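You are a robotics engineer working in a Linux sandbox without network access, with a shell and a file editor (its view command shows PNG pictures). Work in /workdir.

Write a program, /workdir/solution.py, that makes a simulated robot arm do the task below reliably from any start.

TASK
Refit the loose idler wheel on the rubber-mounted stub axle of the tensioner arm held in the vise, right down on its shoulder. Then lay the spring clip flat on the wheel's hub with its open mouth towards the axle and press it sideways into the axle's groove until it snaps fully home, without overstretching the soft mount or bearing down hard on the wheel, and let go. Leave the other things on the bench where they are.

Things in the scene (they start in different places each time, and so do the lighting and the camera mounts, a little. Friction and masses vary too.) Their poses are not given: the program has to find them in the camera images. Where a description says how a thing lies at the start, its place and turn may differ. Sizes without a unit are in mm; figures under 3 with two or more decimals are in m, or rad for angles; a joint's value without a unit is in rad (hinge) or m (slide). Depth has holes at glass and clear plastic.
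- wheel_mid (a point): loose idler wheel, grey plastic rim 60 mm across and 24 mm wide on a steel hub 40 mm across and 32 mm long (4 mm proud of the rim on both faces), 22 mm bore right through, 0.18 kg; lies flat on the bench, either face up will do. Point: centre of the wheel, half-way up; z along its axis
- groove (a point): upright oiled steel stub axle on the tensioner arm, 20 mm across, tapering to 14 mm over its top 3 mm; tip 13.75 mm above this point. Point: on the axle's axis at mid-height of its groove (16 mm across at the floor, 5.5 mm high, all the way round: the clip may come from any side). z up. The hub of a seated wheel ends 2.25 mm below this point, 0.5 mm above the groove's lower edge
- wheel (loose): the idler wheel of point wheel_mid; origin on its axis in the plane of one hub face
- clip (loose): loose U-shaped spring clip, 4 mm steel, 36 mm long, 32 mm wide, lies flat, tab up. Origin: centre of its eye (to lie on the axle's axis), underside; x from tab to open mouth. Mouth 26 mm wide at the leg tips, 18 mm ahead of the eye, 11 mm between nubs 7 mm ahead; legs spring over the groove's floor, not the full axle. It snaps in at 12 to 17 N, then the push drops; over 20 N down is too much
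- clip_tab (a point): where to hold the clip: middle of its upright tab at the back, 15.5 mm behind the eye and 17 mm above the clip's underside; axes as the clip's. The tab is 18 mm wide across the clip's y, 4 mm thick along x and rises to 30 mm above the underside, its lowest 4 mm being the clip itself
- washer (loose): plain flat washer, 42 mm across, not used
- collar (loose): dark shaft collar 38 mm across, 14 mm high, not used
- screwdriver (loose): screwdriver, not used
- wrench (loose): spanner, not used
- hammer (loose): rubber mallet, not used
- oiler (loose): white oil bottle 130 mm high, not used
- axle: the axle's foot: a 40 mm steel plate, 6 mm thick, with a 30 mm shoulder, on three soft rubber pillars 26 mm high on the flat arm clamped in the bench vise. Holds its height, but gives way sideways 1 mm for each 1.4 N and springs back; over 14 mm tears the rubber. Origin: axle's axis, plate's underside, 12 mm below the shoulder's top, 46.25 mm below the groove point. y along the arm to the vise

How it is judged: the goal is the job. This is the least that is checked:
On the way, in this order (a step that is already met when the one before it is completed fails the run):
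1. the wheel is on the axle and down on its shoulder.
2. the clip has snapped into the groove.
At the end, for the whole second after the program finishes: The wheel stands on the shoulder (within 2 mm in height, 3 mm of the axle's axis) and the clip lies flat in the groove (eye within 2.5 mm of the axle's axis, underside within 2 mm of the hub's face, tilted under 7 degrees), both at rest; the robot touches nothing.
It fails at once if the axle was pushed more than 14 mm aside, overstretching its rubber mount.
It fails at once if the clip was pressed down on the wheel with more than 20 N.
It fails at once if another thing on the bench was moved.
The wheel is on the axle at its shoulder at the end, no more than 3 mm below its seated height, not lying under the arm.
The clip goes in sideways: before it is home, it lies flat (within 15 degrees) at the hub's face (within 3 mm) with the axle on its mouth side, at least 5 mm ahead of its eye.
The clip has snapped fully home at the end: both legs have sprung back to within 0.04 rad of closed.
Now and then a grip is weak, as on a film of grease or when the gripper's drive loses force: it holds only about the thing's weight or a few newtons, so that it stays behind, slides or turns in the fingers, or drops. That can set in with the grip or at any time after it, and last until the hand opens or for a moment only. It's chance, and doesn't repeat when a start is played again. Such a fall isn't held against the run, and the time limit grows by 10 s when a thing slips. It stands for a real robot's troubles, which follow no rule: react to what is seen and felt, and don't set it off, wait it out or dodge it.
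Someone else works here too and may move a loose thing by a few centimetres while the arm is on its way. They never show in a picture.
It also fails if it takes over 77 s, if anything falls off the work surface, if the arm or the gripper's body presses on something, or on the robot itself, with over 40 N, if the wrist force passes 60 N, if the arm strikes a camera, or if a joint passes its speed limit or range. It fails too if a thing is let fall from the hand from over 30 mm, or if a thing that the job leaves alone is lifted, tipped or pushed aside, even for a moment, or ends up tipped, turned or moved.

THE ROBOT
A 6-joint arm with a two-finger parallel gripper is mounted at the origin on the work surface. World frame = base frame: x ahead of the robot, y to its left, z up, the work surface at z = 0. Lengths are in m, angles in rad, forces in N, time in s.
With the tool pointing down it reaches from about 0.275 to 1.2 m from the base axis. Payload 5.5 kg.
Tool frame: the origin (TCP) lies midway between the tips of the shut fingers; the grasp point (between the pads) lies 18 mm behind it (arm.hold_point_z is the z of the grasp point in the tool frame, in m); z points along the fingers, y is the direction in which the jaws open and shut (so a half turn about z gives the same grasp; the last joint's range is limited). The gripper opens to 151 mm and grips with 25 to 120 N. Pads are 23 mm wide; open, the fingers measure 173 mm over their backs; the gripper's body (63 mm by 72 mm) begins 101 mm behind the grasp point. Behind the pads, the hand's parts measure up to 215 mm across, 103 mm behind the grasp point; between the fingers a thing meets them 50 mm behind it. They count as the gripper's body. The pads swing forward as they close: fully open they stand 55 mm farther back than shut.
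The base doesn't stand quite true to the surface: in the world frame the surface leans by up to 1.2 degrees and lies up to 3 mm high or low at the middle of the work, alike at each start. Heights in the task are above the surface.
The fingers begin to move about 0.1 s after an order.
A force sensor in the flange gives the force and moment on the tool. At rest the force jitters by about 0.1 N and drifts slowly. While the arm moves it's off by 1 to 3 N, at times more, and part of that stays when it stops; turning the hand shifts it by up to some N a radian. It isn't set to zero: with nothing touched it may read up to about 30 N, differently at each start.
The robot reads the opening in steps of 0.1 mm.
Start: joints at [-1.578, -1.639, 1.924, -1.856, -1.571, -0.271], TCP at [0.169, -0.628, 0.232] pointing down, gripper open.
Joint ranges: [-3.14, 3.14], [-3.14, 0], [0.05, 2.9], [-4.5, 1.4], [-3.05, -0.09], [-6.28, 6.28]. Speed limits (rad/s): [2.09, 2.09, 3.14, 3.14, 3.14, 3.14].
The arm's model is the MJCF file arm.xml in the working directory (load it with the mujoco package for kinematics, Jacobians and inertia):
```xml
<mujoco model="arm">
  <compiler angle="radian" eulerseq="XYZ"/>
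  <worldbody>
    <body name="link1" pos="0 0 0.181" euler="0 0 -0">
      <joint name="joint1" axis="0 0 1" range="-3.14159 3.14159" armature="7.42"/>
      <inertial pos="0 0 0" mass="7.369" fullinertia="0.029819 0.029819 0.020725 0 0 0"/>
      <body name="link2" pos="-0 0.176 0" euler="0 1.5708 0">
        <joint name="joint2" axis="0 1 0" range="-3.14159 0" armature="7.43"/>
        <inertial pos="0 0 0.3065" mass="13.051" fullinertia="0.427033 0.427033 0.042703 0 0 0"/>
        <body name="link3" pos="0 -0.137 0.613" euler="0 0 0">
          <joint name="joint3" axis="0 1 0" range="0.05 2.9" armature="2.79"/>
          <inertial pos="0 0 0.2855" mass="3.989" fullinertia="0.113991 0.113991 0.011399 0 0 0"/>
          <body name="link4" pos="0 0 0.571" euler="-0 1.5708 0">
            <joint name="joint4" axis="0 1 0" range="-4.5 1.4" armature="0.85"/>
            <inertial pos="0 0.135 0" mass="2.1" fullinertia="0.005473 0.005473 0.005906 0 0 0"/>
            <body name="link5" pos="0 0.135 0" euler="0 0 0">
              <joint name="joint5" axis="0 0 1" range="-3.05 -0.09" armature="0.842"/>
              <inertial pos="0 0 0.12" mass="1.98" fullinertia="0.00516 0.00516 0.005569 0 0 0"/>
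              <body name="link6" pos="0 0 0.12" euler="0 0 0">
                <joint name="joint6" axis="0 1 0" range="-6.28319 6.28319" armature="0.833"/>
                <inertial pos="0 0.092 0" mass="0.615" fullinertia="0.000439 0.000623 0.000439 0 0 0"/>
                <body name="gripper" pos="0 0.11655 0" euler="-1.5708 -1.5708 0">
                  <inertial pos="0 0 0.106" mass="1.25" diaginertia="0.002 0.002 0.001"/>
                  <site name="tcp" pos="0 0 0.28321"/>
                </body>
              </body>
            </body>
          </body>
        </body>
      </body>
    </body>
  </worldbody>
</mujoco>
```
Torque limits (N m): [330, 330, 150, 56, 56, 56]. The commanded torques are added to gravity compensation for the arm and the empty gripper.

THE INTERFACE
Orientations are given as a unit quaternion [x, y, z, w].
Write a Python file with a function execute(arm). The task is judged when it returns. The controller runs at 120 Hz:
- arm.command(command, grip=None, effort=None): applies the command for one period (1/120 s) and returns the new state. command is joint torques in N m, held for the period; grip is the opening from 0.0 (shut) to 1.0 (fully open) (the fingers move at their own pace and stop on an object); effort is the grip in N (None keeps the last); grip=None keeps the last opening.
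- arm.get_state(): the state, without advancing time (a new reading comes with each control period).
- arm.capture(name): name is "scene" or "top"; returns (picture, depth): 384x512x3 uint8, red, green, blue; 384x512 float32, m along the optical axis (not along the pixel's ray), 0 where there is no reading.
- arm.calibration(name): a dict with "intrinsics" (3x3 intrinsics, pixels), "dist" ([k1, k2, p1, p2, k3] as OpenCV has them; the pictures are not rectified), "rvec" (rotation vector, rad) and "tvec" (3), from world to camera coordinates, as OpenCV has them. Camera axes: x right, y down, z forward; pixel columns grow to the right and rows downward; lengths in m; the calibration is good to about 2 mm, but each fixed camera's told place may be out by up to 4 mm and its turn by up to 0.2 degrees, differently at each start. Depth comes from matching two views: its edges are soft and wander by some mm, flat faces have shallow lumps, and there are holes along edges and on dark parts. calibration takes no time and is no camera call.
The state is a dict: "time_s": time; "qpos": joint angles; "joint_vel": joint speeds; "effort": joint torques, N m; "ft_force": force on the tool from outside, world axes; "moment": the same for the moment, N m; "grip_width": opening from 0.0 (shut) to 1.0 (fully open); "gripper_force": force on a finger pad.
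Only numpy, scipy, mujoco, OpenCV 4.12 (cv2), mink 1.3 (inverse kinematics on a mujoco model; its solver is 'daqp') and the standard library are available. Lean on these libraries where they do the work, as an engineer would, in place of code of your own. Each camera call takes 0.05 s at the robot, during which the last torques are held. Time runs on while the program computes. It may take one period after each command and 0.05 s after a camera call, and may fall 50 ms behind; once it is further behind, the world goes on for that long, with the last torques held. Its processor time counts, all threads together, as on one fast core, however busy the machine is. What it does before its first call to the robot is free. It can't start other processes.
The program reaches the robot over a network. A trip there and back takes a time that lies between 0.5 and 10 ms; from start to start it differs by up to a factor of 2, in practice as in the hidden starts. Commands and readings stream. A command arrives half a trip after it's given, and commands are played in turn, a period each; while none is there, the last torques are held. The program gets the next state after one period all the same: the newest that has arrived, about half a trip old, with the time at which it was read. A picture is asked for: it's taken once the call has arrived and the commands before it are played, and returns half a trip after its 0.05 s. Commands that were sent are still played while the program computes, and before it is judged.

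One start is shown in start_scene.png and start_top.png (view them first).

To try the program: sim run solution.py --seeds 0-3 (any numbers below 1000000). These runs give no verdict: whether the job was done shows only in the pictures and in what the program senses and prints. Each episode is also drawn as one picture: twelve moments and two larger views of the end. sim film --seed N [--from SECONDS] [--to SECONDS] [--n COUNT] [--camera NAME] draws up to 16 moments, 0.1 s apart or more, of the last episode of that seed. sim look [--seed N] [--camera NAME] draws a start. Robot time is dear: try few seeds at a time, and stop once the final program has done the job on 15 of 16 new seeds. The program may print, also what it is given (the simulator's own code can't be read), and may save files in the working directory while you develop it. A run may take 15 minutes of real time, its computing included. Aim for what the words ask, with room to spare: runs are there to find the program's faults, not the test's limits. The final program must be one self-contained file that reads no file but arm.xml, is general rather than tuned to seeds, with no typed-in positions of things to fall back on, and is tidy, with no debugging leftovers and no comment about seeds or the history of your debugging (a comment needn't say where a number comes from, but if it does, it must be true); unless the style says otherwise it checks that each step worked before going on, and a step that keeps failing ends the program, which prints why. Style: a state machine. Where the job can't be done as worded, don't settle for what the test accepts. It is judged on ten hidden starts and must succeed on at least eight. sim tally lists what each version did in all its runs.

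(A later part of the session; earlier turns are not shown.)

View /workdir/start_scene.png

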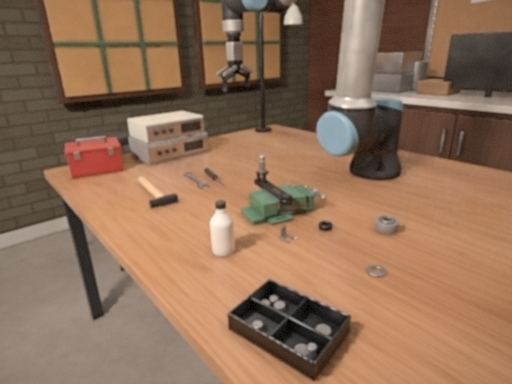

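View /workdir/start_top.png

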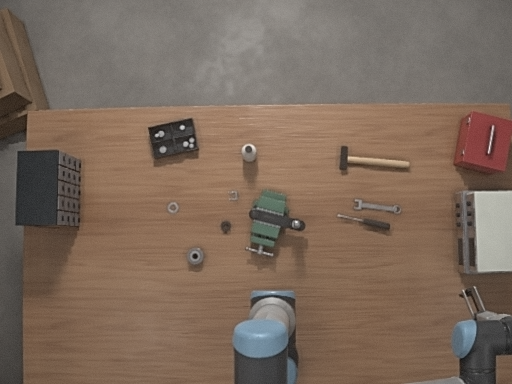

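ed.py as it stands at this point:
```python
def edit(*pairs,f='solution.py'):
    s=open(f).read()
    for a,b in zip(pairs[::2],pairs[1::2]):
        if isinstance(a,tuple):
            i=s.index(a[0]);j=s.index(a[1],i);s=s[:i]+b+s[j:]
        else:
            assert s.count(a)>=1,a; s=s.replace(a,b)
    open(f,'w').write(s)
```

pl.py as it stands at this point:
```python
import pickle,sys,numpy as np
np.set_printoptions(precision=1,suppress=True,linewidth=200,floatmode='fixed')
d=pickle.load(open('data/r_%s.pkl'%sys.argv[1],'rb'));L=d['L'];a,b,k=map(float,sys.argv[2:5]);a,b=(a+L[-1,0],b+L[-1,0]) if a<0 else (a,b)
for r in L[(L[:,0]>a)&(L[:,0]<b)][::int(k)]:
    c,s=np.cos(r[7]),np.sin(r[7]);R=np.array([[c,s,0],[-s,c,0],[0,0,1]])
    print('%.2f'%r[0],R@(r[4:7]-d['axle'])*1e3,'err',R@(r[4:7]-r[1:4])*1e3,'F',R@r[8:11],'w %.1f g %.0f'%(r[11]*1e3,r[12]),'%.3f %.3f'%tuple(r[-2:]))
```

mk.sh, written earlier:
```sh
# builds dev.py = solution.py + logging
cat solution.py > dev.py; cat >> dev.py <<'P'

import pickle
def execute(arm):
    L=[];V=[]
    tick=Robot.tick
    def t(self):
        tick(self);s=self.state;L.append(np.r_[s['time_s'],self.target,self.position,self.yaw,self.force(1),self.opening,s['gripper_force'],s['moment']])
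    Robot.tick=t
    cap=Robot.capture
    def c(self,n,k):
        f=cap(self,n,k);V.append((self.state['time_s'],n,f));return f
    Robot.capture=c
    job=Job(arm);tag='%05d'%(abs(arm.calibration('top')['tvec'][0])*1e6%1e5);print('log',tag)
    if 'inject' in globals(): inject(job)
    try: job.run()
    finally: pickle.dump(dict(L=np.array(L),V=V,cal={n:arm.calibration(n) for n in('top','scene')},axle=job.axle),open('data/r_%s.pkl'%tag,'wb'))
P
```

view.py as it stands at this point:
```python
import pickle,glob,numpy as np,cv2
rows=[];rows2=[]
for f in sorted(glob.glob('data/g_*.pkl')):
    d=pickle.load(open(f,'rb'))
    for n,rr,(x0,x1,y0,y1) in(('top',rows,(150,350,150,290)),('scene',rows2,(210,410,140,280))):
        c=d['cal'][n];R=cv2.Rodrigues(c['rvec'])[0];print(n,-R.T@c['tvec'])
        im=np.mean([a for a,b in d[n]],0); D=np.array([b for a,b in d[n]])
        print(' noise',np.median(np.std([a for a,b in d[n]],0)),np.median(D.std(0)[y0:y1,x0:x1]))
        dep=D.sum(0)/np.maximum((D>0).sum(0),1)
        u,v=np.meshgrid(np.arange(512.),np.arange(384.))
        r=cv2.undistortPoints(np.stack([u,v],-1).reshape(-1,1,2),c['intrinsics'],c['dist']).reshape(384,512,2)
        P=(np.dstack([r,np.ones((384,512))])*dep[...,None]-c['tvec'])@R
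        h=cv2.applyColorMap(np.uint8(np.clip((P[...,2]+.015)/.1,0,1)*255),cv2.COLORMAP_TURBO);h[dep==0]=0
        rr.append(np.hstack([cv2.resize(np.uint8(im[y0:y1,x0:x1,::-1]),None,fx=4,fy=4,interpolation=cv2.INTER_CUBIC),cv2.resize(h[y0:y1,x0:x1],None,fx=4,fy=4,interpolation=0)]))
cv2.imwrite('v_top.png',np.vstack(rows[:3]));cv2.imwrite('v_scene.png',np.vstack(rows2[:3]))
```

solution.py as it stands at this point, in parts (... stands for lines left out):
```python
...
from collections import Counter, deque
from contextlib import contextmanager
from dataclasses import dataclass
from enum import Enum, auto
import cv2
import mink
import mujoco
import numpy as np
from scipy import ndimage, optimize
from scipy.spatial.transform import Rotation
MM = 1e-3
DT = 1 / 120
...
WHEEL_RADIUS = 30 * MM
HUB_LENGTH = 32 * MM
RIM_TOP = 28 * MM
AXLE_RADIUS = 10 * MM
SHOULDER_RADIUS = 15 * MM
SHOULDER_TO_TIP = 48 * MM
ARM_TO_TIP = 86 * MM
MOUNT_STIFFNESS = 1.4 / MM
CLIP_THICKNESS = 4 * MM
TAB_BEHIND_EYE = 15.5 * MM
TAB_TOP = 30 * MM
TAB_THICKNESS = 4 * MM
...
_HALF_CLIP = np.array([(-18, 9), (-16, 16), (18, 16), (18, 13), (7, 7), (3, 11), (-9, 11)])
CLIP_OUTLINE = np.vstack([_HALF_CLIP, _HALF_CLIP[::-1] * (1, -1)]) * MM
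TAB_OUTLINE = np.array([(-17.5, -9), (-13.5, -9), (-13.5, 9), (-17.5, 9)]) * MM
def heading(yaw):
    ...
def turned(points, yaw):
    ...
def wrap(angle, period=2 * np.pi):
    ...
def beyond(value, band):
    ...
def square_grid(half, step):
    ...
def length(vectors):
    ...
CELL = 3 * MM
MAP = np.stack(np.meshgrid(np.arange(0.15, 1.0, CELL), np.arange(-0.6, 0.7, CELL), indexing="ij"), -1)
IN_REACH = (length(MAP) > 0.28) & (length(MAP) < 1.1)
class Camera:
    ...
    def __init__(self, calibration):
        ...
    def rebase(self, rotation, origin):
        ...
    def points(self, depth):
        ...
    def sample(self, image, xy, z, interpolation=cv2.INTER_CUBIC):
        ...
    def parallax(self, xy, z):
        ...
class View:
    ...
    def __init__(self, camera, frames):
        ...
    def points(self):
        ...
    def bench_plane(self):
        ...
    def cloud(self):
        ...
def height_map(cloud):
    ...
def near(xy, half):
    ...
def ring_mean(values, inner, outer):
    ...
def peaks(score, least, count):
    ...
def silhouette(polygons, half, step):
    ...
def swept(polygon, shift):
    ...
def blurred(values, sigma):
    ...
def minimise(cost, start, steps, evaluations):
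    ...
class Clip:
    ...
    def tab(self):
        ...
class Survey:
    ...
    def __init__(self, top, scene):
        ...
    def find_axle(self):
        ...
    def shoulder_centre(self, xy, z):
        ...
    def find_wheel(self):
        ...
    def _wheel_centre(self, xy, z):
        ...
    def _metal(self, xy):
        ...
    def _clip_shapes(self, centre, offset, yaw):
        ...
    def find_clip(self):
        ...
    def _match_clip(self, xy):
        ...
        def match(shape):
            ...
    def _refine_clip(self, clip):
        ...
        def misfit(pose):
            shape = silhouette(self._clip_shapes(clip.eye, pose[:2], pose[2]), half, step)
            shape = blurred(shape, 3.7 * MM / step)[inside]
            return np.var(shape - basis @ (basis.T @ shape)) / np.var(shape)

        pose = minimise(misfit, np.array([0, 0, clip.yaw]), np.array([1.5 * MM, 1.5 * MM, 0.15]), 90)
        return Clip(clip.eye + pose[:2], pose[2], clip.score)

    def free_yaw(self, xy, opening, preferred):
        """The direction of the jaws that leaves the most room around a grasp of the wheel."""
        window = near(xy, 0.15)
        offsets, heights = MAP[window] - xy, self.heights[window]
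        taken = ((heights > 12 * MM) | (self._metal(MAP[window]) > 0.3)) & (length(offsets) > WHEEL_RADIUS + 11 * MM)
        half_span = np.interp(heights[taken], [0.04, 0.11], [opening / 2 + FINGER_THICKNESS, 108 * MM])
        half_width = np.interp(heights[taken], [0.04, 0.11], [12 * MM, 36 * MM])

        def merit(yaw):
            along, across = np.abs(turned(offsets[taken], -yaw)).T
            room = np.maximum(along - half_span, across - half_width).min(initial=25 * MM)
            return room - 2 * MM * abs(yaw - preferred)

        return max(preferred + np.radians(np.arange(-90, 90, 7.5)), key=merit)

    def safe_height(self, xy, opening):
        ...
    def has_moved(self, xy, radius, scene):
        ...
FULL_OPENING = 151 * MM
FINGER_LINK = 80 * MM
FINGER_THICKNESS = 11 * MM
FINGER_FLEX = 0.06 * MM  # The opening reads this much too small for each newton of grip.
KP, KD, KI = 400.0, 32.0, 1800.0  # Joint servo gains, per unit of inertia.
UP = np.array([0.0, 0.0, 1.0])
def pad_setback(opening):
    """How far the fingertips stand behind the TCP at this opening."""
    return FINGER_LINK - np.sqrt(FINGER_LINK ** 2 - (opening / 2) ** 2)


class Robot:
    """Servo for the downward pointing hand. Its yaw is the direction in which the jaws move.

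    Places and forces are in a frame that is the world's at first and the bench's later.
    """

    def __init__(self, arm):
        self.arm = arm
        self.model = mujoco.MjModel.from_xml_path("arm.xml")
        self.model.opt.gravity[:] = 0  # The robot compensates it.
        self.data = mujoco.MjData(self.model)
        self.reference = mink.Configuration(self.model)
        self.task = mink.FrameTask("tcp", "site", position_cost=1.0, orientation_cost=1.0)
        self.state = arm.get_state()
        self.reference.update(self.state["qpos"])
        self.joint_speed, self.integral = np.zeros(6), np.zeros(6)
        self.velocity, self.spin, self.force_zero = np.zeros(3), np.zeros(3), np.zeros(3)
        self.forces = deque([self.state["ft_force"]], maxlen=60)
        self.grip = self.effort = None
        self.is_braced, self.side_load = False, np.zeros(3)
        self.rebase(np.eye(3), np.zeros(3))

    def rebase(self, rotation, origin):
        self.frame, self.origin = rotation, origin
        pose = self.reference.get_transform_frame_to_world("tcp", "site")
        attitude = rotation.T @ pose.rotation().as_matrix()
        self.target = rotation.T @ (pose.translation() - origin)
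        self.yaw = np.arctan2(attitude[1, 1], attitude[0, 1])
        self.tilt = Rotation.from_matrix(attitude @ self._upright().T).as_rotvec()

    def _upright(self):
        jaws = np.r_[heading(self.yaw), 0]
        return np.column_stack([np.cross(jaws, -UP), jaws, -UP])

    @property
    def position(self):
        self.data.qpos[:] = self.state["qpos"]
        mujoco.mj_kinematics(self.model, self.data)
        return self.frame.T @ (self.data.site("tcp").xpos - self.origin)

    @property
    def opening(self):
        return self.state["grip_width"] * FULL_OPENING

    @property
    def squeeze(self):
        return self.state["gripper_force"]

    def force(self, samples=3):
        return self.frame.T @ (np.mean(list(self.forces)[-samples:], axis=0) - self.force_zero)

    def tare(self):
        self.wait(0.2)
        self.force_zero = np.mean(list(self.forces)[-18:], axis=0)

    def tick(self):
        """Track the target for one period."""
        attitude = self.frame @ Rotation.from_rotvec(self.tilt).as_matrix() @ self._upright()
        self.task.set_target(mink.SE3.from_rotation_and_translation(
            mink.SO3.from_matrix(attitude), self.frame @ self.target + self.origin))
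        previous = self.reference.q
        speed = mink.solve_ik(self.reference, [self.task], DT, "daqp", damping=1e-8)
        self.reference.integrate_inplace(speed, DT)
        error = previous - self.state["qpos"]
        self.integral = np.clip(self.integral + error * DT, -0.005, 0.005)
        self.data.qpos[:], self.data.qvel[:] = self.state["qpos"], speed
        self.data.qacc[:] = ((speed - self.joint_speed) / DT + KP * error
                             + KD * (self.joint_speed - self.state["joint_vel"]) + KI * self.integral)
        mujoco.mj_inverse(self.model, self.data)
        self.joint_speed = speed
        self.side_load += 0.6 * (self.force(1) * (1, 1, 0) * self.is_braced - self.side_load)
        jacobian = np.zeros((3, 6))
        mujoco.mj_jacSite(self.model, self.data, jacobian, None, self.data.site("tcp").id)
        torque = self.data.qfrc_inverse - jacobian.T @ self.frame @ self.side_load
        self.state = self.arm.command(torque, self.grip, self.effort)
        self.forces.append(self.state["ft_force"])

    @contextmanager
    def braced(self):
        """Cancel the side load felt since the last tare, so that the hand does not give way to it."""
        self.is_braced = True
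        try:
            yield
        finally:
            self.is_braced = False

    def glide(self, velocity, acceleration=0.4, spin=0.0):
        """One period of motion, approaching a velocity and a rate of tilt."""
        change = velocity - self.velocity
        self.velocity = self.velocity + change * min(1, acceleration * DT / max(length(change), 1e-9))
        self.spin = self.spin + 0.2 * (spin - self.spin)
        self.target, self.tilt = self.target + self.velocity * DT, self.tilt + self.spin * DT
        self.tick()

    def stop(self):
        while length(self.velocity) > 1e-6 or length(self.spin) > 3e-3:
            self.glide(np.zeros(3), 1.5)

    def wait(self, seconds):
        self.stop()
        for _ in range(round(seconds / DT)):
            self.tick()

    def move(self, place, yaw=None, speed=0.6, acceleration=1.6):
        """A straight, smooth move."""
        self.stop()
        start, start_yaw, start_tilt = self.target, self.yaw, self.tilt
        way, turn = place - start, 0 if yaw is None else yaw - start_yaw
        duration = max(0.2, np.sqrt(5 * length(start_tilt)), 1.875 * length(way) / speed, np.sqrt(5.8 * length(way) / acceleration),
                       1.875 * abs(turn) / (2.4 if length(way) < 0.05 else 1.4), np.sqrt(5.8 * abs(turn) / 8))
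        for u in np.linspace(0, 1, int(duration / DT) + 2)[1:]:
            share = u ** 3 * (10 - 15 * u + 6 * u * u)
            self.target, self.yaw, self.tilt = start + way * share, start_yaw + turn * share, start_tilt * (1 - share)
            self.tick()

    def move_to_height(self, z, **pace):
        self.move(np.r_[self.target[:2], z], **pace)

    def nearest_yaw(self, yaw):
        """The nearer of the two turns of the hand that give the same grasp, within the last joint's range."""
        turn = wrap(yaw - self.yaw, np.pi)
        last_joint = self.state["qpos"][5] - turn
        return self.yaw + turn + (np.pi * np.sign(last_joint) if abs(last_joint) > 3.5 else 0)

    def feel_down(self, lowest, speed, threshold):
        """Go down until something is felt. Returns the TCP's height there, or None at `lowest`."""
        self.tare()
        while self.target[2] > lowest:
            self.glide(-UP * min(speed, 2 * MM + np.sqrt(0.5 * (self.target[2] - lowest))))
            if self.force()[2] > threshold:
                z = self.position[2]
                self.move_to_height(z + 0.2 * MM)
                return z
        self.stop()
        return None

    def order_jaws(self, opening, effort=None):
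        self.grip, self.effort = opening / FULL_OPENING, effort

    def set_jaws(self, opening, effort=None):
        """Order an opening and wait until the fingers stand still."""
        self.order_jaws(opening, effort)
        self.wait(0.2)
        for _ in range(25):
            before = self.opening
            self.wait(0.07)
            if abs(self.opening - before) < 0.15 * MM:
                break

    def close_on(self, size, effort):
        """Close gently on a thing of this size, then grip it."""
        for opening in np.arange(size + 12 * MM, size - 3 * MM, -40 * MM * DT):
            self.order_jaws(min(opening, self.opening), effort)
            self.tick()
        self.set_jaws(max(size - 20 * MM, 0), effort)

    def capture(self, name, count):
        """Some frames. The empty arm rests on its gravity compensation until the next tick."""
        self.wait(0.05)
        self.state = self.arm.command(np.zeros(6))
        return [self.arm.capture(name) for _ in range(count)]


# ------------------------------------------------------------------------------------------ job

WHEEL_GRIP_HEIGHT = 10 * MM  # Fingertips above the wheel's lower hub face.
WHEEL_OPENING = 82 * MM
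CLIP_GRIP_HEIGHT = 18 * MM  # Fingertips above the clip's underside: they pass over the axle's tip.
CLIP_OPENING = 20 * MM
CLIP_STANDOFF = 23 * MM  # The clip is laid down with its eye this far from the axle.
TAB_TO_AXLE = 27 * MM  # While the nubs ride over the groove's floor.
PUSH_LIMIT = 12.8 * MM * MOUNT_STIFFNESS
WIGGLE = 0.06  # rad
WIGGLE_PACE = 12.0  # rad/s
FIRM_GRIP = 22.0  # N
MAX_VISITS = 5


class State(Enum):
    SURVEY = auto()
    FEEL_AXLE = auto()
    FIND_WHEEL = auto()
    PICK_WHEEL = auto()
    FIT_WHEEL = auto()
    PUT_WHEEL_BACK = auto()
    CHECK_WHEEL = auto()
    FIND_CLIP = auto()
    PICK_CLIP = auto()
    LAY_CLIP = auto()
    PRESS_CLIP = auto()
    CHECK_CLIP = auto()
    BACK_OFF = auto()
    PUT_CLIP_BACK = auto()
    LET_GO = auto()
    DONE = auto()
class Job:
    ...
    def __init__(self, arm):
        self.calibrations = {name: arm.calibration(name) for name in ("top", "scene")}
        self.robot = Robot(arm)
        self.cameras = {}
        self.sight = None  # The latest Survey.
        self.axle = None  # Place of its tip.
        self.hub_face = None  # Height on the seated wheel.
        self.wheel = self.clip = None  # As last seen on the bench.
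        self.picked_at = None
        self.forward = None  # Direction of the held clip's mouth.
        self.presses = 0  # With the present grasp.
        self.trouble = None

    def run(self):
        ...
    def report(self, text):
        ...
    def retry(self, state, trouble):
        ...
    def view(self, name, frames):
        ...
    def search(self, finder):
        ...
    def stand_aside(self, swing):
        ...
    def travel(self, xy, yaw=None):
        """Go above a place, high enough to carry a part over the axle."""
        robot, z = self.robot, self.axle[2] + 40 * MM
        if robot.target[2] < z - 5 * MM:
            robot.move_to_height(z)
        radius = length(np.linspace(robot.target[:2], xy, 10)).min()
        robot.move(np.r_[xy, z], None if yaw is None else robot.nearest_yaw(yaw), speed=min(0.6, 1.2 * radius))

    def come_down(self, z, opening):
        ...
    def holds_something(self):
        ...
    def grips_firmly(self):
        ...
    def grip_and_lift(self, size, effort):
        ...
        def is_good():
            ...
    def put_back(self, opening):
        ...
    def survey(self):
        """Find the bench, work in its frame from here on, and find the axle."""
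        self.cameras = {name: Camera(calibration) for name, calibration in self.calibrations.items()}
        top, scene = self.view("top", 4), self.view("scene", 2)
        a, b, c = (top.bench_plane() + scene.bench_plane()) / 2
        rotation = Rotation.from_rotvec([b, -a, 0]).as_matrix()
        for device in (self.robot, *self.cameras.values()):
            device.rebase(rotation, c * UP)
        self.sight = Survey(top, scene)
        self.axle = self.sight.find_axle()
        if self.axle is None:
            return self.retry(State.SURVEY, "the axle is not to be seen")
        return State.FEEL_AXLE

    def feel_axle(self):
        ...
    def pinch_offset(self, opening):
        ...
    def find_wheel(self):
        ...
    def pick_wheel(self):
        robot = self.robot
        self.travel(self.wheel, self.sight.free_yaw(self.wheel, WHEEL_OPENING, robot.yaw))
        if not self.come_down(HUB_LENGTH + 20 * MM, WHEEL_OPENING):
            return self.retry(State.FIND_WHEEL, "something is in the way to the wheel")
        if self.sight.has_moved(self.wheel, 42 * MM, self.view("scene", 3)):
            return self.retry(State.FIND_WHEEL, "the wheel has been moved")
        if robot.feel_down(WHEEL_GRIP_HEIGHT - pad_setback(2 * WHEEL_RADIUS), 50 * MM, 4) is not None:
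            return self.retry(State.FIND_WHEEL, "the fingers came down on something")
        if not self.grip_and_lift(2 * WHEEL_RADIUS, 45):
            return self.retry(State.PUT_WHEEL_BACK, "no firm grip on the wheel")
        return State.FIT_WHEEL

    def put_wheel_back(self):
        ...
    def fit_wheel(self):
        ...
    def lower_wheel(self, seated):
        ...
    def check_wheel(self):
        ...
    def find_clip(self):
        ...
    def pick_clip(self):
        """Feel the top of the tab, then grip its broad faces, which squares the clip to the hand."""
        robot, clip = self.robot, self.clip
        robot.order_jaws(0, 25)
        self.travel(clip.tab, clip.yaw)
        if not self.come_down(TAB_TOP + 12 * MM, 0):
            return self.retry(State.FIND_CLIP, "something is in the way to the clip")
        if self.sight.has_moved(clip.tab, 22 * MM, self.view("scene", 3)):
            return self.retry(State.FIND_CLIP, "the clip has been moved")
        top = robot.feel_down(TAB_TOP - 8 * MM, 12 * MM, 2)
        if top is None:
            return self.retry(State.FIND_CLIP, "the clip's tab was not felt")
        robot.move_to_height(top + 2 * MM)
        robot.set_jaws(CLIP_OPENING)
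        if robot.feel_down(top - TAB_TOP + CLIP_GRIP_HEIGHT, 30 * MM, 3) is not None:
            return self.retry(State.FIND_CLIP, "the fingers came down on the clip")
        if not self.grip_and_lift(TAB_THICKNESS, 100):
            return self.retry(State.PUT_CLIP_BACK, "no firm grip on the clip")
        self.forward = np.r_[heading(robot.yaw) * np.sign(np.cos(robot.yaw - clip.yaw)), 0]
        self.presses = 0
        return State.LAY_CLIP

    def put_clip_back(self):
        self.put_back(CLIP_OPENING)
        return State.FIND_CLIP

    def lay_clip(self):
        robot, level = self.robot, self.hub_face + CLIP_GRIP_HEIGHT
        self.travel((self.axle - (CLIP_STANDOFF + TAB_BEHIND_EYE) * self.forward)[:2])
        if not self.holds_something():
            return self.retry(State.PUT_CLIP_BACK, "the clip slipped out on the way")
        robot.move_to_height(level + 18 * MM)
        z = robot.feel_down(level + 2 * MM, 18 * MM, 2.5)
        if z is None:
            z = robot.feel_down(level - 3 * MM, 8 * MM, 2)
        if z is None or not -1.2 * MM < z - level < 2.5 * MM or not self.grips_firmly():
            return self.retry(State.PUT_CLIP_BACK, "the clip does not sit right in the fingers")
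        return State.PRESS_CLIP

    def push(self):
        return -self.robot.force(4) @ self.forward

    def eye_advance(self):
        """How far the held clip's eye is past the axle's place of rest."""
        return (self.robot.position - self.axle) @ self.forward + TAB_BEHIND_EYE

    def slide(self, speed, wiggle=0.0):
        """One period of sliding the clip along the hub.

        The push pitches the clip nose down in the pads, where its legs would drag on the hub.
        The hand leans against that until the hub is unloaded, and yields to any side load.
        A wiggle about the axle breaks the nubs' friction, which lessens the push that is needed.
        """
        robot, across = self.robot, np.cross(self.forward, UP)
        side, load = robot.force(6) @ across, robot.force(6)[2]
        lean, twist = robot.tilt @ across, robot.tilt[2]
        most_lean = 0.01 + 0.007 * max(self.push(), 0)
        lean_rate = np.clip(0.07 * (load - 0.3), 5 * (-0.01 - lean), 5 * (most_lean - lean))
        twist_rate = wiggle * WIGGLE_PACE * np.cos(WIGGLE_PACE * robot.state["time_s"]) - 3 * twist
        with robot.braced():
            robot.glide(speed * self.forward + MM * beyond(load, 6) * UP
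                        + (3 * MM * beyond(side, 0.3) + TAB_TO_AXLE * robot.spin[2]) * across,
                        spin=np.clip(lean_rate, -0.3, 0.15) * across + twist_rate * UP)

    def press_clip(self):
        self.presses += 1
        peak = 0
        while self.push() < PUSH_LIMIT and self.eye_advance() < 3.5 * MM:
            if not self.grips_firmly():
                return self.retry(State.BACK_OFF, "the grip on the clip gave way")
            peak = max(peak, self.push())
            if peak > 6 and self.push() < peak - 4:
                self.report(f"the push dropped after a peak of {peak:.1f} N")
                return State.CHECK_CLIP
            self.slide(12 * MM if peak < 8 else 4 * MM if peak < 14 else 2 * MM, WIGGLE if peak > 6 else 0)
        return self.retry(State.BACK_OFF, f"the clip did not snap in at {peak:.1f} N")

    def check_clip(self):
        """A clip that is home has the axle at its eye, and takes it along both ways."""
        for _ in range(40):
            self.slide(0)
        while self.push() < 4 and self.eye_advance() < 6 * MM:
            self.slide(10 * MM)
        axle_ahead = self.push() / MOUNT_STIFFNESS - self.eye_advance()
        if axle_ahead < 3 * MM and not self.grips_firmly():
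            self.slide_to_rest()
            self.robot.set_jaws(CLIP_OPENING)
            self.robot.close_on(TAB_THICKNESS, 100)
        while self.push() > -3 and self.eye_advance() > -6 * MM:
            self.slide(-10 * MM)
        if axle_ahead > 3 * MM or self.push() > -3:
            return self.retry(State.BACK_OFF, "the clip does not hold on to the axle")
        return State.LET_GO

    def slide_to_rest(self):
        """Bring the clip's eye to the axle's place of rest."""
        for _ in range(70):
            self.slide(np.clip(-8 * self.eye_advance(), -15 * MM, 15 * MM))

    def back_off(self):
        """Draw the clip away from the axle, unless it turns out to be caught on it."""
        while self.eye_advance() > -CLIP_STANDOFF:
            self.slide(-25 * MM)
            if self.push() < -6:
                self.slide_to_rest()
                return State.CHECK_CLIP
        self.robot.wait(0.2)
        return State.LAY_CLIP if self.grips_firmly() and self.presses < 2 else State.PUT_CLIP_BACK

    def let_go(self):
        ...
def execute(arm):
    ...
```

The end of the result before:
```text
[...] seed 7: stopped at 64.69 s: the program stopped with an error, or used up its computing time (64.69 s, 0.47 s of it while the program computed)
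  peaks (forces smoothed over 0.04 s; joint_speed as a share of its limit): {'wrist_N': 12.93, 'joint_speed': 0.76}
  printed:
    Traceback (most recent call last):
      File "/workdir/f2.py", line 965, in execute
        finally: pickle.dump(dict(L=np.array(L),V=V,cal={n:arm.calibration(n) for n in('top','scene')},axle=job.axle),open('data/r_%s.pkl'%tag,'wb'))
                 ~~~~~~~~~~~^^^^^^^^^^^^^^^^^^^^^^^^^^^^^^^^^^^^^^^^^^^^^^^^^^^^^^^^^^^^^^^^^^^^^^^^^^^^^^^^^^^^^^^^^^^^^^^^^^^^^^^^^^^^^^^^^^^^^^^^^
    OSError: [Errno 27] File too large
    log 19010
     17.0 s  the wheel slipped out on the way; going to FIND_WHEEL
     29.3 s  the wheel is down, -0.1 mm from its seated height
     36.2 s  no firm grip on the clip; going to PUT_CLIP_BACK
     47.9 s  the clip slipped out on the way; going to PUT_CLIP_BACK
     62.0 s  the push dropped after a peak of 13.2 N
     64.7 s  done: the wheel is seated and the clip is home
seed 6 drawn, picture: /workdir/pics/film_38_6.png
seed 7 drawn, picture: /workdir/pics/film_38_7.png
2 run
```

```bash
cd /workdir; sim film --seed 4 --from 38.5 --to 40.7 --n 16 --camera scene; python - <<'E'
import cv2,glob,os,numpy as np
f=max(glob.glob('pics/*.png'),key=os.path.getmtime);I=cv2.imread(f);print(f,I.shape);cv2.imwrite('v.png',I)
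E
```

View /workdir/v.png

View /workdir/pics/film_36_4.png

```text
picture: /workdir/pics/part_0_4.png
pics/part_0_4.png (900, 1200, 3)
```

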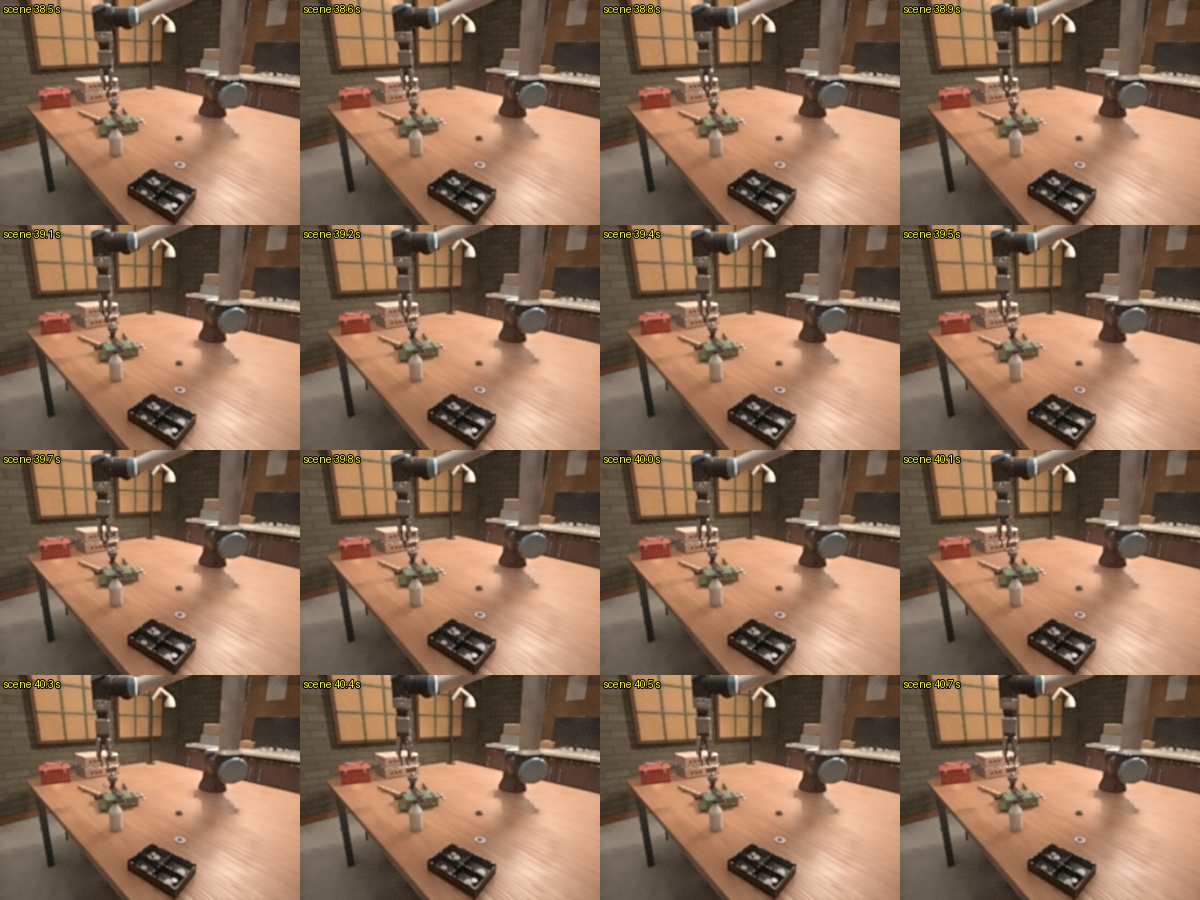

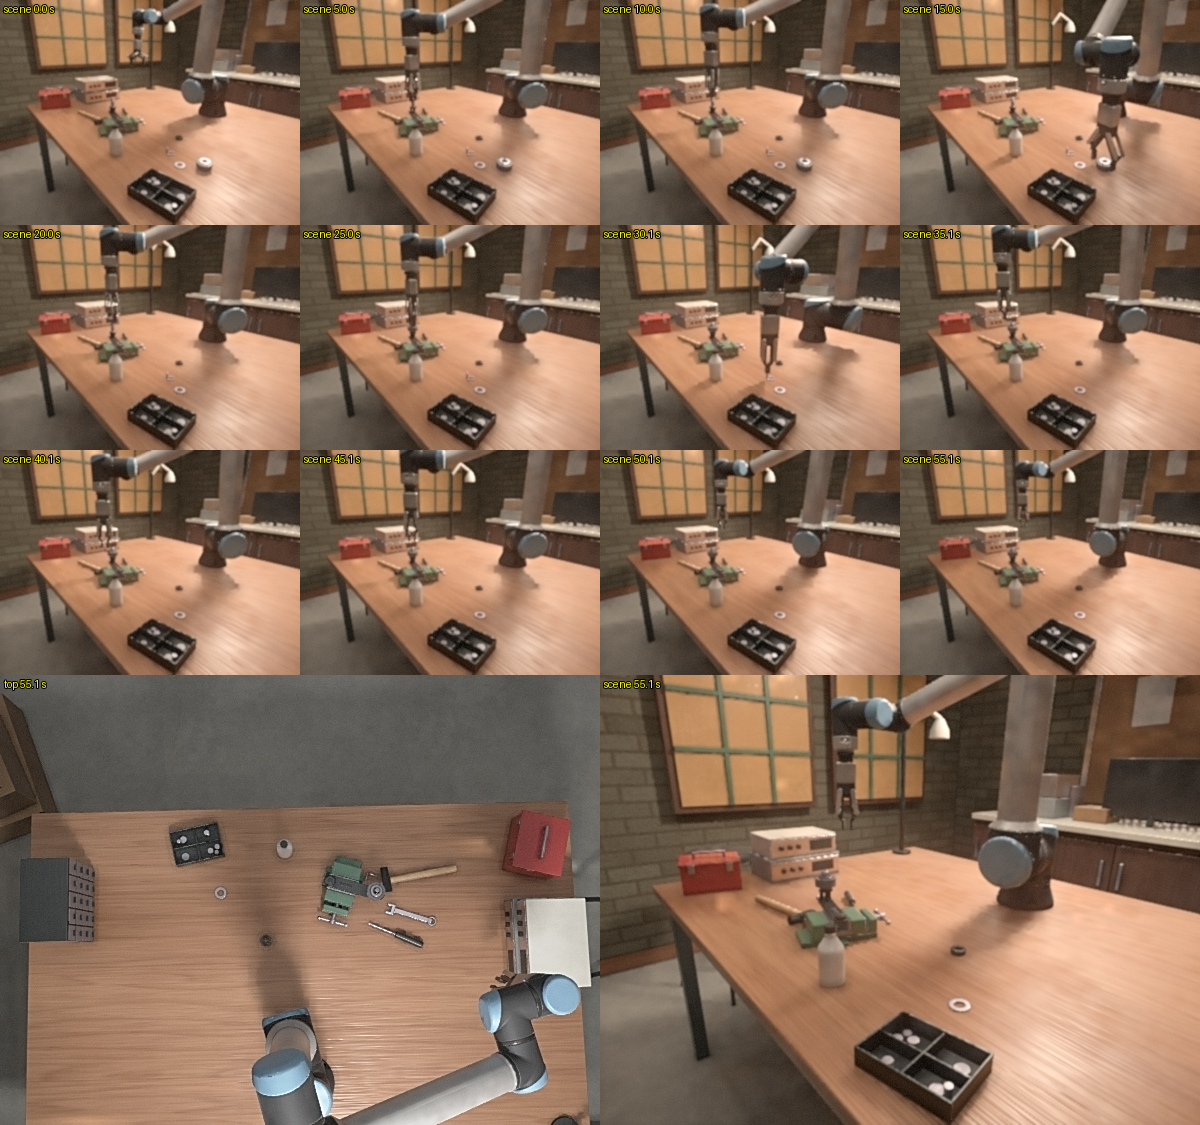

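```bash
cd /workdir; python - <<'E'
from ed import edit
edit('    BACK_OFF = auto()\n','    REGRIP_CLIP = auto()\n    BACK_OFF = auto()\n',
('    def lay_clip','    def push'),'''    def lay_clip(self):
        """Lay the clip on the hub, from the nearest side that has bare bench below it."""
        robot, level = self.robot, self.hub_face + CLIP_GRIP_HEIGHT
        turn = min(wrap(self.clear_sides - np.arctan2(-self.forward[1], -self.forward[0])), key=abs)
        self.forward = np.r_[turned(self.forward[:2], turn), 0]
        self.travel((self.axle - (CLIP_STANDOFF + TAB_BEHIND_EYE) * self.forward)[:2], robot.yaw + turn)
        if not self.holds_something():
            return self.retry(State.PUT_CLIP_BACK, "the clip slipped out on the way")
        robot.move_to_height(level + 18 * MM)
        z = robot.feel_down(level + 2 * MM, 18 * MM, 2.5)
        if z is None:
            z = robot.feel_down(level - 3 * MM if self.grips_firmly() else level, 8 * MM, 2)
        if z is not None and abs(z - level) < 1.5 * MM and self.grips_firmly():
            return State.PRESS_CLIP
        if self.holds_something() and -2 * MM < robot.target[2] - level < 10 * MM:
            return self.retry(State.REGRIP_CLIP, "the clip is loose or has shifted in the fingers")
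        return self.retry(State.PUT_CLIP_BACK, "the clip did not come to lie on the hub")

    def regrip_clip(self):
        """Rest the clip on the wheel with its mouth in the groove, open the hand and grip anew."""
        robot = self.robot
        self.slide_to(-CLIP_TOUCH)
        if self.eye_advance() < -CLIP_TOUCH - 2 * MM:
            return self.retry(State.BACK_OFF, "the clip does not reach the groove")
        robot.set_jaws(CLIP_OPENING)
        robot.move_to_height(self.hub_face + CLIP_GRIP_HEIGHT)
        robot.tare()
        robot.close_on(TAB_THICKNESS, 100)
        if not self.holds_something():
            return self.retry(State.PUT_CLIP_BACK, "the clip has fallen off the wheel")
        if not self.grips_firmly():
            return self.retry(State.REGRIP_CLIP, "no firm grip on the clip")
        robot.move_to_height(robot.target[2] + 0.3 * MM)
        return State.PRESS_CLIP

''','State.BACK_OFF, "the grip on the clip gave way"','State.REGRIP_CLIP, "the grip on the clip gave way"',
('    def slide_to_rest','    def back_off'),'''    def slide_to(self, advance):
        """Bring the clip's eye to a place, never adding to a load of more than a few newtons."""
        for _ in range(round((0.45 + abs(advance - self.eye_advance()) / (25 * MM)) / DT)):
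            speed = np.clip(8 * (advance - self.eye_advance()), -25 * MM, 25 * MM)
            self.slide(speed if self.push() * np.sign(speed) < 5 else 0)

''','self.slide_to_rest()','self.slide_to(0)',
'''        self.slide_to(-CLIP_TOUCH)
''','''        self.slide_to(-CLIP_TOUCH)
        if self.push() < -4:
            self.slide_to(0)
            return State.CHECK_CLIP
''',
'TAB_TO_AXLE = 27','CLIP_TOUCH = 13 * MM  # Its mouth meets the groove\'s floor with the eye this far from the axle.\nTAB_TO_AXLE = 27',
'None if yaw is None else robot.nearest_yaw(yaw), speed','yaw, speed',
'self.travel(self.wheel, self.sight.free_yaw(self.wheel, WHEEL_OPENING, robot.yaw))','self.travel(self.wheel, robot.nearest_yaw(self.sight.free_yaw(self.wheel, WHEEL_OPENING, robot.yaw)))',
'self.travel(clip.tab, clip.yaw)','self.travel(clip.tab, robot.nearest_yaw(clip.yaw))','abs(last_joint) > 3.5','abs(last_joint) > 2.2',
"give the same grasp, within the last joint's range.","give the same grasp, unless it winds up the wrist.",
'''        return State.FEEL_AXLE
''','''        self.clear_sides = self.sight.clear_sides(self.axle[:2])
        return State.FEEL_AXLE
''','''        self.hub_face = None''','''        self.clear_sides = None
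        self.hub_face = None''',
'''    def free_yaw''','''    def _occupied(self, window):
        return (self.heights[window] > 12 * MM) | (self._metal(MAP[window]) > 0.3)

    def clear_sides(self, xy):
        """The directions from a place in which the bench is barest."""
        window = near(xy, 0.2)
        things = MAP[window][self._occupied(window)] - xy
        sides = np.radians(np.arange(0, 360, 10))
        clutter = np.array([np.sum(length(things - 60 * MM * heading(side)) < 50 * MM) for side in sides])
        return sides[clutter <= clutter.min() + 40]

    def free_yaw''','((heights > 12 * MM) | (self._metal(MAP[window]) > 0.3)) &','self._occupied(window) &')
edit("V=V,","V=V[-5:],",f='mk.sh')
import pickle,glob
from solution import *
for f in sorted(glob.glob('data/g_*.pkl')):
    d=pickle.load(open(f,'rb'));S=Survey(*[View(Camera(d['cal'][n]),d[n][:3]) for n in('top','scene')]);P=S.top_cloud
    print(np.degrees(S.clear_sides(S.find_axle()[:2])).round().astype(int),np.percentile(P[(P[...,0]>.3)&(P[...,1]<-.6),2],99.5).round(3))
E
sh mk.sh; cat > inj1.txt <<'E'
def inject(job):
    class A:
        def __init__(s,a): s.a=a;s.weak=False;s.n=0
        def __getattr__(s,k): return getattr(s.a,k)
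        def command(s,t,g=None,e=None):
            if job.forward is not None and job.grips_firmly() and not s.weak:
                if (s.n==0 and length(job.robot.target-job.axle)<.0395) or (s.n==1 and job.push()>10): s.weak=True;s.n+=1
            if g and g>.1: s.weak=False
            return s.a.command(t,.0033/.151 if s.weak else g,e)
    job.robot.arm=A(job.robot.arm)
E
cat dev.py inj1.txt > f1.py; sim run f1.py --seeds 4; python pl.py 24339 -15 -2 14
```

```text
[190 200 210 220 230] 0.179
[170 180 190] 0.176
[  0 180 190 200 210 320 330 340 350] 0.176
[190 200 210 220 230 240] 0.178
[160 170 180 190 200 210 310] 0.177
[170 180 190 200 210 220] 0.176
[180 190 200 210 320 330] 0.178
[  0 200 330 340 350] 0.177
[160 170 180 190 200 210 220 310 320 330 340] 0.177
[150 160 170 180 190 200 210 330] 0.175
[  0  10 190 200 210 220 230 240 340 350] 0.177
[160 170 180 190 200 210 220] 0.178
[160 170 180 190] 0.177
[180 190 200 210 310 320 330] 0.176
[170 180 190 200 320 330] 0.18
[150 160 170 180 190 200 210] 0.179
seed 4: ran (52.06 s, 0.19 s of it while the program computed)
  peaks (forces smoothed over 0.04 s; joint_speed as a share of its limit): {'wrist_N': 11.86, 'joint_speed': 0.76}
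  printed:
    log 24339
     24.1 s  the wheel is down, -0.1 mm from its seated height
     37.5 s  the clip is loose or has shifted in the fingers; going to REGRIP_CLIP
     39.8 s  no firm grip on the clip; going to REGRIP_CLIP
     43.3 s  the grip on the clip gave way; going to REGRIP_CLIP
     48.0 s  the push dropped after a peak of 12.8 N
     50.8 s  done: the wheel is seated and the clip is home
seed 4 drawn, picture: /workdir/pics/film_39_4.png
1 run
35.77 [38.6 -0.1 23.9] err [ 0.1 -0.1 -0.2] F [ 6.5 -0.6 -2.0] w 2.5 g 15 0.000 0.000
35.88 [38.5 -0.1 19.6] err [ 0.0 -0.1 -0.3] F [6.7 0.1 0.5] w 2.5 g 15 0.000 0.000
36.00 [38.5  0.0 19.9] err [ 0.0  0.0 -0.0] F [ 6.5 -0.1 -0.3] w 2.5 g 15 0.000 0.000
36.12 [38.5  0.0 19.3] err [-0.0  0.0  0.1] F [ 0.1 -0.2 -0.6] w 2.5 g 15 0.000 0.000
36.23 [38.5  0.0 17.2] err [-0.0  0.0  0.1] F [-0.3 -0.5 -0.5] w 2.5 g 15 0.000 0.000
36.35 [38.5  0.0 14.9] err [-0.0  0.0 -0.0] F [-0.2 -0.2  0.3] w 2.5 g 15 0.000 0.000
36.47 [38.5 -0.0 12.8] err [ 0.0 -0.0 -0.0] F [-0.3 -0.0  0.3] w 2.5 g 15 0.000 0.000
36.58 [38.6 -0.0 10.7] err [ 0.1 -0.0 -0.1] F [ 0.0 -0.2  0.3] w 2.5 g 15 0.000 0.000
36.70 [38.6  0.0  8.6] err [ 0.1  0.0 -0.1] F [ 0.1 -0.0 -0.6] w 2.5 g 15 0.000 0.000
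36.82 [38.5 -0.0  6.5] err [ 0.0 -0.0 -0.0] F [ 0.1 -0.1  0.2] w 2.5 g 15 0.000 0.000
36.93 [38.5 -0.0  4.5] err [-0.0 -0.0  0.0] F [-0.3 -0.2 -0.3] w 2.5 g 15 0.000 0.000
37.05 [38.4  0.0  3.9] err [-0.1  0.0  0.0] F [-0.2  0.2 -0.2] w 2.5 g 15 0.000 0.000
37.17 [38.5  0.0  3.9] err [-0.0  0.0  0.0] F [ 0.1  0.1 -0.2] w 2.5 g 15 0.000 0.000
37.28 [38.5 -0.0  3.1] err [ 0.0 -0.0 -0.0] F [ 0.6 -0.1  0.1] w 2.5 g 15 0.000 0.000
37.40 [38.5  0.0  2.2] err [-0.0  0.0 -0.0] F [-0.0 -0.4 -0.1] w 2.5 g 15 0.000 0.000
37.52 [37.6  0.1  2.1] err [-0.1  0.1  0.2] F [1.1 0.3 1.0] w 2.5 g 15 0.000 0.002
37.63 [34.6  0.1  2.0] err [-0.3  0.1  0.1] F [0.2 0.1 0.4] w 2.5 g 15 0.000 0.005
37.75 [31.8  0.1  1.9] err [-0.1  0.1  0.1] F [0.5 0.2 1.5] w 2.5 g 15 0.000 0.008
37.87 [29.8 -0.0  2.0] err [-0.1  0.0  0.1] F [0.6 0.3 0.6] w 2.5 g 15 0.000 0.010
37.98 [28.9 -0.1  1.9] err [-0.2 -0.1  0.1] F [1.4 0.1 1.4] w 2.5 g 15 0.000 0.013
38.10 [28.7  0.0  1.9] err [-0.1 -0.0  0.1] F [1.3 0.3 1.3] w 2.5 g 15 0.000 0.016
38.22 [28.6  0.1  1.9] err [-0.0 -0.0  0.0] F [1.3 0.6 1.0] w 2.5 g 15 0.000 0.017
38.33 [28.6  0.2  1.9] err [-0.0 -0.0  0.0] F [1.0 0.6 1.3] w 2.5 g 15 0.000 0.018
38.45 [28.9  0.3  1.8] err [ 0.3  0.1 -0.1] F [0.2 0.5 0.7] w 7.6 g 0 0.000 0.019
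38.57 [28.8  0.2  1.7] err [ 0.2 -0.0 -0.1] F [0.4 0.4 0.5] w 20.0 g 0 0.000 0.019
38.68 [28.7  0.2  1.7] err [ 0.1 -0.0 -0.1] F [1.0 0.1 0.0] w 20.0 g 0 0.000 0.017
38.80 [28.6  0.2  1.9] err [-0.0  0.0  0.0] F [ 0.7 -0.0 -0.0] w 20.0 g 0 0.000 0.006
38.92 [28.6  0.2  1.8] err [-0.0 -0.0 -0.0] F [ 0.5 -0.2  0.3] w 20.0 g 0 0.000 0.000
39.03 [28.7  0.2  1.8] err [ 0.1 -0.0 -0.1] F [ 0.6 -0.0  0.3] w 20.0 g 0 0.000 0.000
39.15 [28.6  0.2  1.9] err [ 0.0  0.0 -0.0] F [-0.2  0.2  0.2] w 20.0 g 0 0.000 0.000
39.27 [28.6  0.2  1.9] err [-0.0 -0.0 -0.0] F [ 0.2 -0.1 -0.0] w 15.6 g 0 0.000 0.000
39.38 [28.6  0.2  1.9] err [-0.0 -0.0  0.0] F [0.1 0.1 0.3] w 10.4 g 0 0.000 0.000
39.50 [28.7  0.3  1.9] err [0.1 0.0 0.0] F [0.3 0.1 0.3] w 5.7 g 0 0.000 0.000
39.62 [28.4  0.4  2.2] err [-0.2  0.2  0.4] F [-0.5 -0.1  3.0] w 1.5 g 36 0.000 0.000
39.73 [28.4  0.4  2.2] err [-0.2  0.1  0.3] F [0.0 0.0 1.1] w 3.1 g 11 0.000 0.000
39.85 [28.5  0.4  2.0] err [-0.1  0.1  0.2] F [-0.9 -0.1  2.5] w 3.3 g 7 0.000 0.000
39.97 [28.5  0.3  2.0] err [-0.1  0.1  0.1] F [ 0.5 -0.2  1.7] w 3.3 g 7 0.000 0.005
40.08 [28.5  0.3  1.9] err [-0.2  0.1  0.0] F [0.6 0.1 2.6] w 3.3 g 7 0.000 0.010
40.20 [28.5  0.2  1.9] err [-0.1 -0.0 -0.0] F [0.8 0.3 2.6] w 3.3 g 7 0.000 0.013
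40.32 [28.6  0.2  1.9] err [ 0.0 -0.0 -0.0] F [0.2 0.1 2.6] w 3.3 g 7 0.000 0.013
40.43 [28.8  0.2  1.7] err [ 0.2 -0.1 -0.2] F [-0.4  0.3  0.0] w 9.7 g 0 0.000 0.013
40.55 [28.8 -0.1  1.5] err [ 0.2 -0.3 -0.4] F [0.1 0.3 0.2] w 20.0 g 0 0.000 0.013
40.67 [28.7  0.1  1.7] err [ 0.1 -0.2 -0.2] F [0.2 0.3 0.6] w 20.0 g 0 0.000 0.013
40.78 [28.7  0.2  1.8] err [ 0.1 -0.0 -0.1] F [-0.5  0.6  0.6] w 20.0 g 0 0.000 0.004
40.90 [28.6  0.2  1.9] err [ 0.0  0.0 -0.0] F [-0.4  0.5  0.3] w 20.0 g 0 0.000 0.000
41.02 [28.6  0.2  1.9] err [-0.0 -0.0 -0.0] F [-0.3  0.3  0.4] w 20.0 g 0 0.000 0.000
41.13 [28.6  0.2  1.8] err [ 0.0 -0.0 -0.0] F [ 0.0  0.3 -0.3] w 20.0 g 0 0.000 0.000
41.25 [28.6  0.2  1.9] err [ 0.0 -0.0 -0.0] F [0.0 0.1 0.1] w 14.1 g 0 0.000 0.000
41.37 [28.6  0.2  2.0] err [-0.0  0.0  0.1] F [0.4 0.2 0.0] w 9.4 g 0 0.000 0.000
41.48 [28.6  0.2  1.9] err [0.0 0.0 0.0] F [0.4 0.1 0.2] w 4.7 g 0 0.000 0.000
41.60 [28.4  0.4  2.3] err [-0.2  0.2  0.4] F [ 0.6 -0.2  1.7] w 1.5 g 37 0.000 0.000
41.72 [28.4  0.4  2.2] err [-0.2  0.2  0.3] F [ 0.5 -0.1  2.6] w 1.5 g 37 0.000 0.000
41.83 [28.5  0.3  2.2] err [-0.1  0.1  0.2] F [ 0.1 -0.1  2.1] w 1.5 g 37 0.000 0.000
41.95 [28.5  0.2  2.2] err [-0.0  0.0  0.0] F [0.5 0.2 2.6] w 1.5 g 37 0.000 0.000
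42.07 [27.0  0.3  2.2] err [-0.1  0.1  0.1] F [ 2.6 -0.3  1.9] w 1.5 g 37 0.000 0.008
42.18 [25.7  0.3  2.2] err [-0.0  0.0 -0.0] F [4.4 0.1 1.8] w 1.5 g 37 0.000 0.019
42.30 [24.4  0.2  2.1] err [ 0.0 -0.1 -0.1] F [6.2 0.1 1.5] w 1.5 g 37 0.000 0.031
42.42 [23.1  1.1  2.1] err [-0.0  0.0 -0.1] F [ 7.3 -0.3  0.5] w 1.5 g 38 0.037 0.041
42.53 [22.7  2.4  2.1] err [ 0.0 -0.0 -0.1] F [7.5 0.2 1.0] w 1.5 g 38 0.087 0.046
42.65 [22.3  1.5  2.0] err [ 0.1 -0.3 -0.2] F [7.6 0.9 1.1] w 1.5 g 38 0.048 0.051
42.77 [21.9 -0.6  2.0] err [ 0.2 -0.2 -0.1] F [ 8.9 -0.6 -0.2] w 1.5 g 38 -0.033 0.058
42.88 [21.3 -0.6  2.1] err [ 0.1  0.1 -0.1] F [ 8.9 -0.9  0.8] w 1.5 g 38 -0.034 0.058
43.00 [20.8  1.2  2.2] err [ 0.0  0.2 -0.0] F [ 9.9  0.1 -0.3] w 1.5 g 38 0.039 0.057
43.12 [20.3  1.8  2.2] err [-0.0 -0.1  0.0] F [9.4 0.7 0.4] w 1.5 g 38 0.058 0.055
43.23 [19.7 -0.0  2.2] err [-0.1 -0.2  0.0] F [11.3 -0.0  0.1] w 1.5 g 39 -0.011 0.056
43.35 [20.7 -1.1  2.4] err [-0.2  0.2  0.3] F [ 7.7 -0.8  1.0] w 3.3 g 10 -0.040 0.057
43.47 [23.8 -0.9  2.2] err [-0.1  0.1  0.0] F [ 5.0 -0.1 -0.2] w 3.3 g 9 -0.029 0.058
43.58 [26.7 -0.9  1.9] err [ 0.2 -0.2 -0.3] F [ 2.5  0.3 -0.8] w 3.3 g 7 -0.020 0.051
43.70 [27.8 -0.5  2.0] err [ 0.2 -0.0 -0.2] F [ 1.0 -0.2 -0.9] w 3.3 g 7 -0.013 0.039
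43.82 [28.3 -0.4  2.0] err [ 0.3 -0.0 -0.2] F [ 0.0  0.2 -0.7] w 3.3 g 7 -0.009 0.028
43.93 [28.4 -0.4  2.1] err [ 0.3 -0.1 -0.1] F [ 0.1  0.2 -0.8] w 3.3 g 7 -0.006 0.018
44.05 [28.4 -0.3  2.1] err [ 0.1 -0.0 -0.1] F [-0.1 -0.3 -0.3] w 3.3 g 7 -0.004 0.010
44.17 [28.3 -0.2  2.2] err [0.0 0.1 0.0] F [-0.2  0.1 -0.5] w 3.3 g 7 -0.003 0.007
44.28 [28.0 -0.3  2.3] err [-0.2 -0.0  0.1] F [-0.5 -0.5 -0.3] w 19.3 g 0 -0.003 0.007
44.40 [28.0 -0.3  2.3] err [-0.2 -0.0  0.1] F [-0.2 -0.5 -0.5] w 20.0 g 0 -0.003 0.007
44.52 [28.2 -0.2  2.2] err [-0.1 -0.0  0.0] F [ 0.3 -0.2 -0.1] w 20.0 g 0 -0.003 0.006
44.63 [28.2 -0.2  1.9] err [-0.0 -0.0 -0.0] F [-0.7 -0.2  0.1] w 20.0 g 0 -0.000 0.000
44.75 [28.2 -0.2  1.9] err [-0.0  0.0  0.1] F [-0.2 -0.2  0.4] w 20.0 g 0 -0.000 0.000
44.87 [28.3 -0.2  1.9] err [-0.0 -0.0  0.0] F [0.2 0.2 0.3] w 20.0 g 0 -0.000 0.000
44.98 [28.3 -0.2  1.8] err [ 0.0 -0.0 -0.1] F [ 0.1  0.2 -0.5] w 17.4 g 0 -0.000 0.000
45.10 [28.3 -0.2  1.9] err [-0.0 -0.0  0.0] F [ 0.3 -0.1 -0.1] w 11.1 g 0 -0.000 0.000
45.22 [28.3 -0.2  1.9] err [0.0 0.0 0.0] F [ 0.4  0.4 -0.2] w 6.5 g 0 -0.000 0.000
45.33 [28.3 -0.1  2.1] err [-0.0  0.1  0.2] F [0.7 0.0 2.5] w 2.2 g 19 -0.000 0.000
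45.45 [28.2 -0.0  2.2] err [-0.1  0.2  0.3] F [ 0.9 -0.1  3.0] w 1.5 g 37 -0.000 0.000
45.57 [28.2 -0.1  2.2] err [-0.1  0.1  0.2] F [1.0 0.3 2.2] w 1.5 g 37 -0.000 0.000
45.68 [28.3 -0.2  2.2] err [-0.0  0.0  0.0] F [0.9 0.4 1.9] w 1.5 g 37 -0.000 0.000
45.80 [27.2 -0.2  2.2] err [-0.1 -0.0  0.0] F [2.4 0.9 1.8] w 1.5 g 37 0.000 0.005
45.92 [25.7 -0.3  2.2] err [-0.2 -0.2 -0.0] F [4.7 0.6 1.3] w 1.5 g 37 0.000 0.016
46.03 [24.3 -0.2  2.1] err [-0.2 -0.1 -0.0] F [6.9 0.3 1.0] w 1.5 g 37 0.001 0.025
46.15 [23.0  1.4  2.2] err [-0.1  0.0 -0.0] F [7.4 1.1 1.0] w 1.5 g 38 0.057 0.029
46.27 [22.2  1.9  2.1] err [ 0.0 -0.1 -0.1] F [8.6 1.2 1.4] w 1.5 g 38 0.064 0.035
46.38 [21.7 -0.1  2.1] err [-0.1 -0.2 -0.1] F [9.5 0.0 0.4] w 1.5 g 38 -0.011 0.044
46.50 [21.2 -1.2  2.2] err [-0.1  0.1 -0.0] F [ 9.0 -1.1  0.5] w 1.5 g 38 -0.052 0.044
46.62 [21.0  0.2  2.1] err [ 0.2  0.3 -0.0] F [ 9.5 -0.6  1.1] w 1.5 g 38 0.004 0.044
46.73 [20.5  1.6  2.1] err [ 0.2  0.2 -0.0] F [9.9 0.2 0.5] w 1.5 g 38 0.061 0.048
46.85 [20.0  0.5  2.1] err [ 0.1 -0.1 -0.1] F [9.6 0.5 0.8] w 1.7 g 39 0.021 0.052
46.97 [19.4 -1.4  2.2] err [ 0.0 -0.0  0.0] F [11.0 -0.1  0.5] w 1.7 g 39 -0.050 0.055
47.08 [18.9 -1.2  2.2] err [ 0.0  0.0 -0.0] F [11.7 -0.4  0.4] w 1.7 g 39 -0.036 0.055
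47.20 [18.3  0.9  2.2] err [-0.1  0.1  0.0] F [12.0  0.9  0.8] w 1.7 g 39 0.039 0.057
47.32 [17.9  1.3  2.2] err [-0.1 -0.3  0.0] F [12.4  0.9  0.8] w 1.7 g 39 0.051 0.061
47.43 [17.4 -0.4  2.2] err [-0.1 -0.2  0.0] F [11.8 -1.2  0.8] w 1.7 g 39 -0.021 0.063
47.55 [17.1 -1.3  2.2] err [0.0 0.1 0.0] F [12.4 -0.7 -0.1] w 1.7 g 39 -0.058 0.064
47.67 [16.5  0.1  2.2] err [-0.0  0.2  0.0] F [11.7  0.1  1.0] w 1.7 g 40 0.002 0.063
47.78 [16.2  1.5  2.2] err [ 0.1 -0.1  0.0] F [11.4  0.6  1.8] w 1.7 g 40 0.058 0.066
47.90 [15.7  0.7  2.2] err [ 0.1 -0.1 -0.0] F [11.9 -0.4  1.2] w 1.7 g 40 0.018 0.074
48.02 [15.0 -1.2  2.2] err [-0.4 -0.1 -0.0] F [10.6 -0.7  3.5] w 1.5 g 38 -0.044 0.077
48.13 [15.0 -0.9  2.3] err [-0.3  0.1  0.1] F [1.6 0.2 1.1] w 1.5 g 38 -0.037 0.056
48.25 [15.3 -0.6  2.3] err [-0.0  0.0  0.1] F [0.6 0.4 0.8] w 1.5 g 37 -0.025 0.037
48.37 [14.9 -0.4  2.3] err [0.1 0.0 0.1] F [ 0.7 -0.2  1.6] w 1.5 g 38 -0.017 0.026
48.48 [13.9 -0.1  2.3] err [0.3 0.1 0.1] F [ 1.4 -0.3  2.4] w 1.5 g 38 -0.011 0.021
48.60 [12.7 -0.1  2.3] err [0.2 0.0 0.1] F [ 3.9 -0.5  2.6] w 1.5 g 38 -0.008 0.022
48.72 [12.6 -0.1  2.3] err [-0.1  0.0  0.1] F [ 3.7 -0.3  1.4] w 1.5 g 38 -0.005 0.028
```

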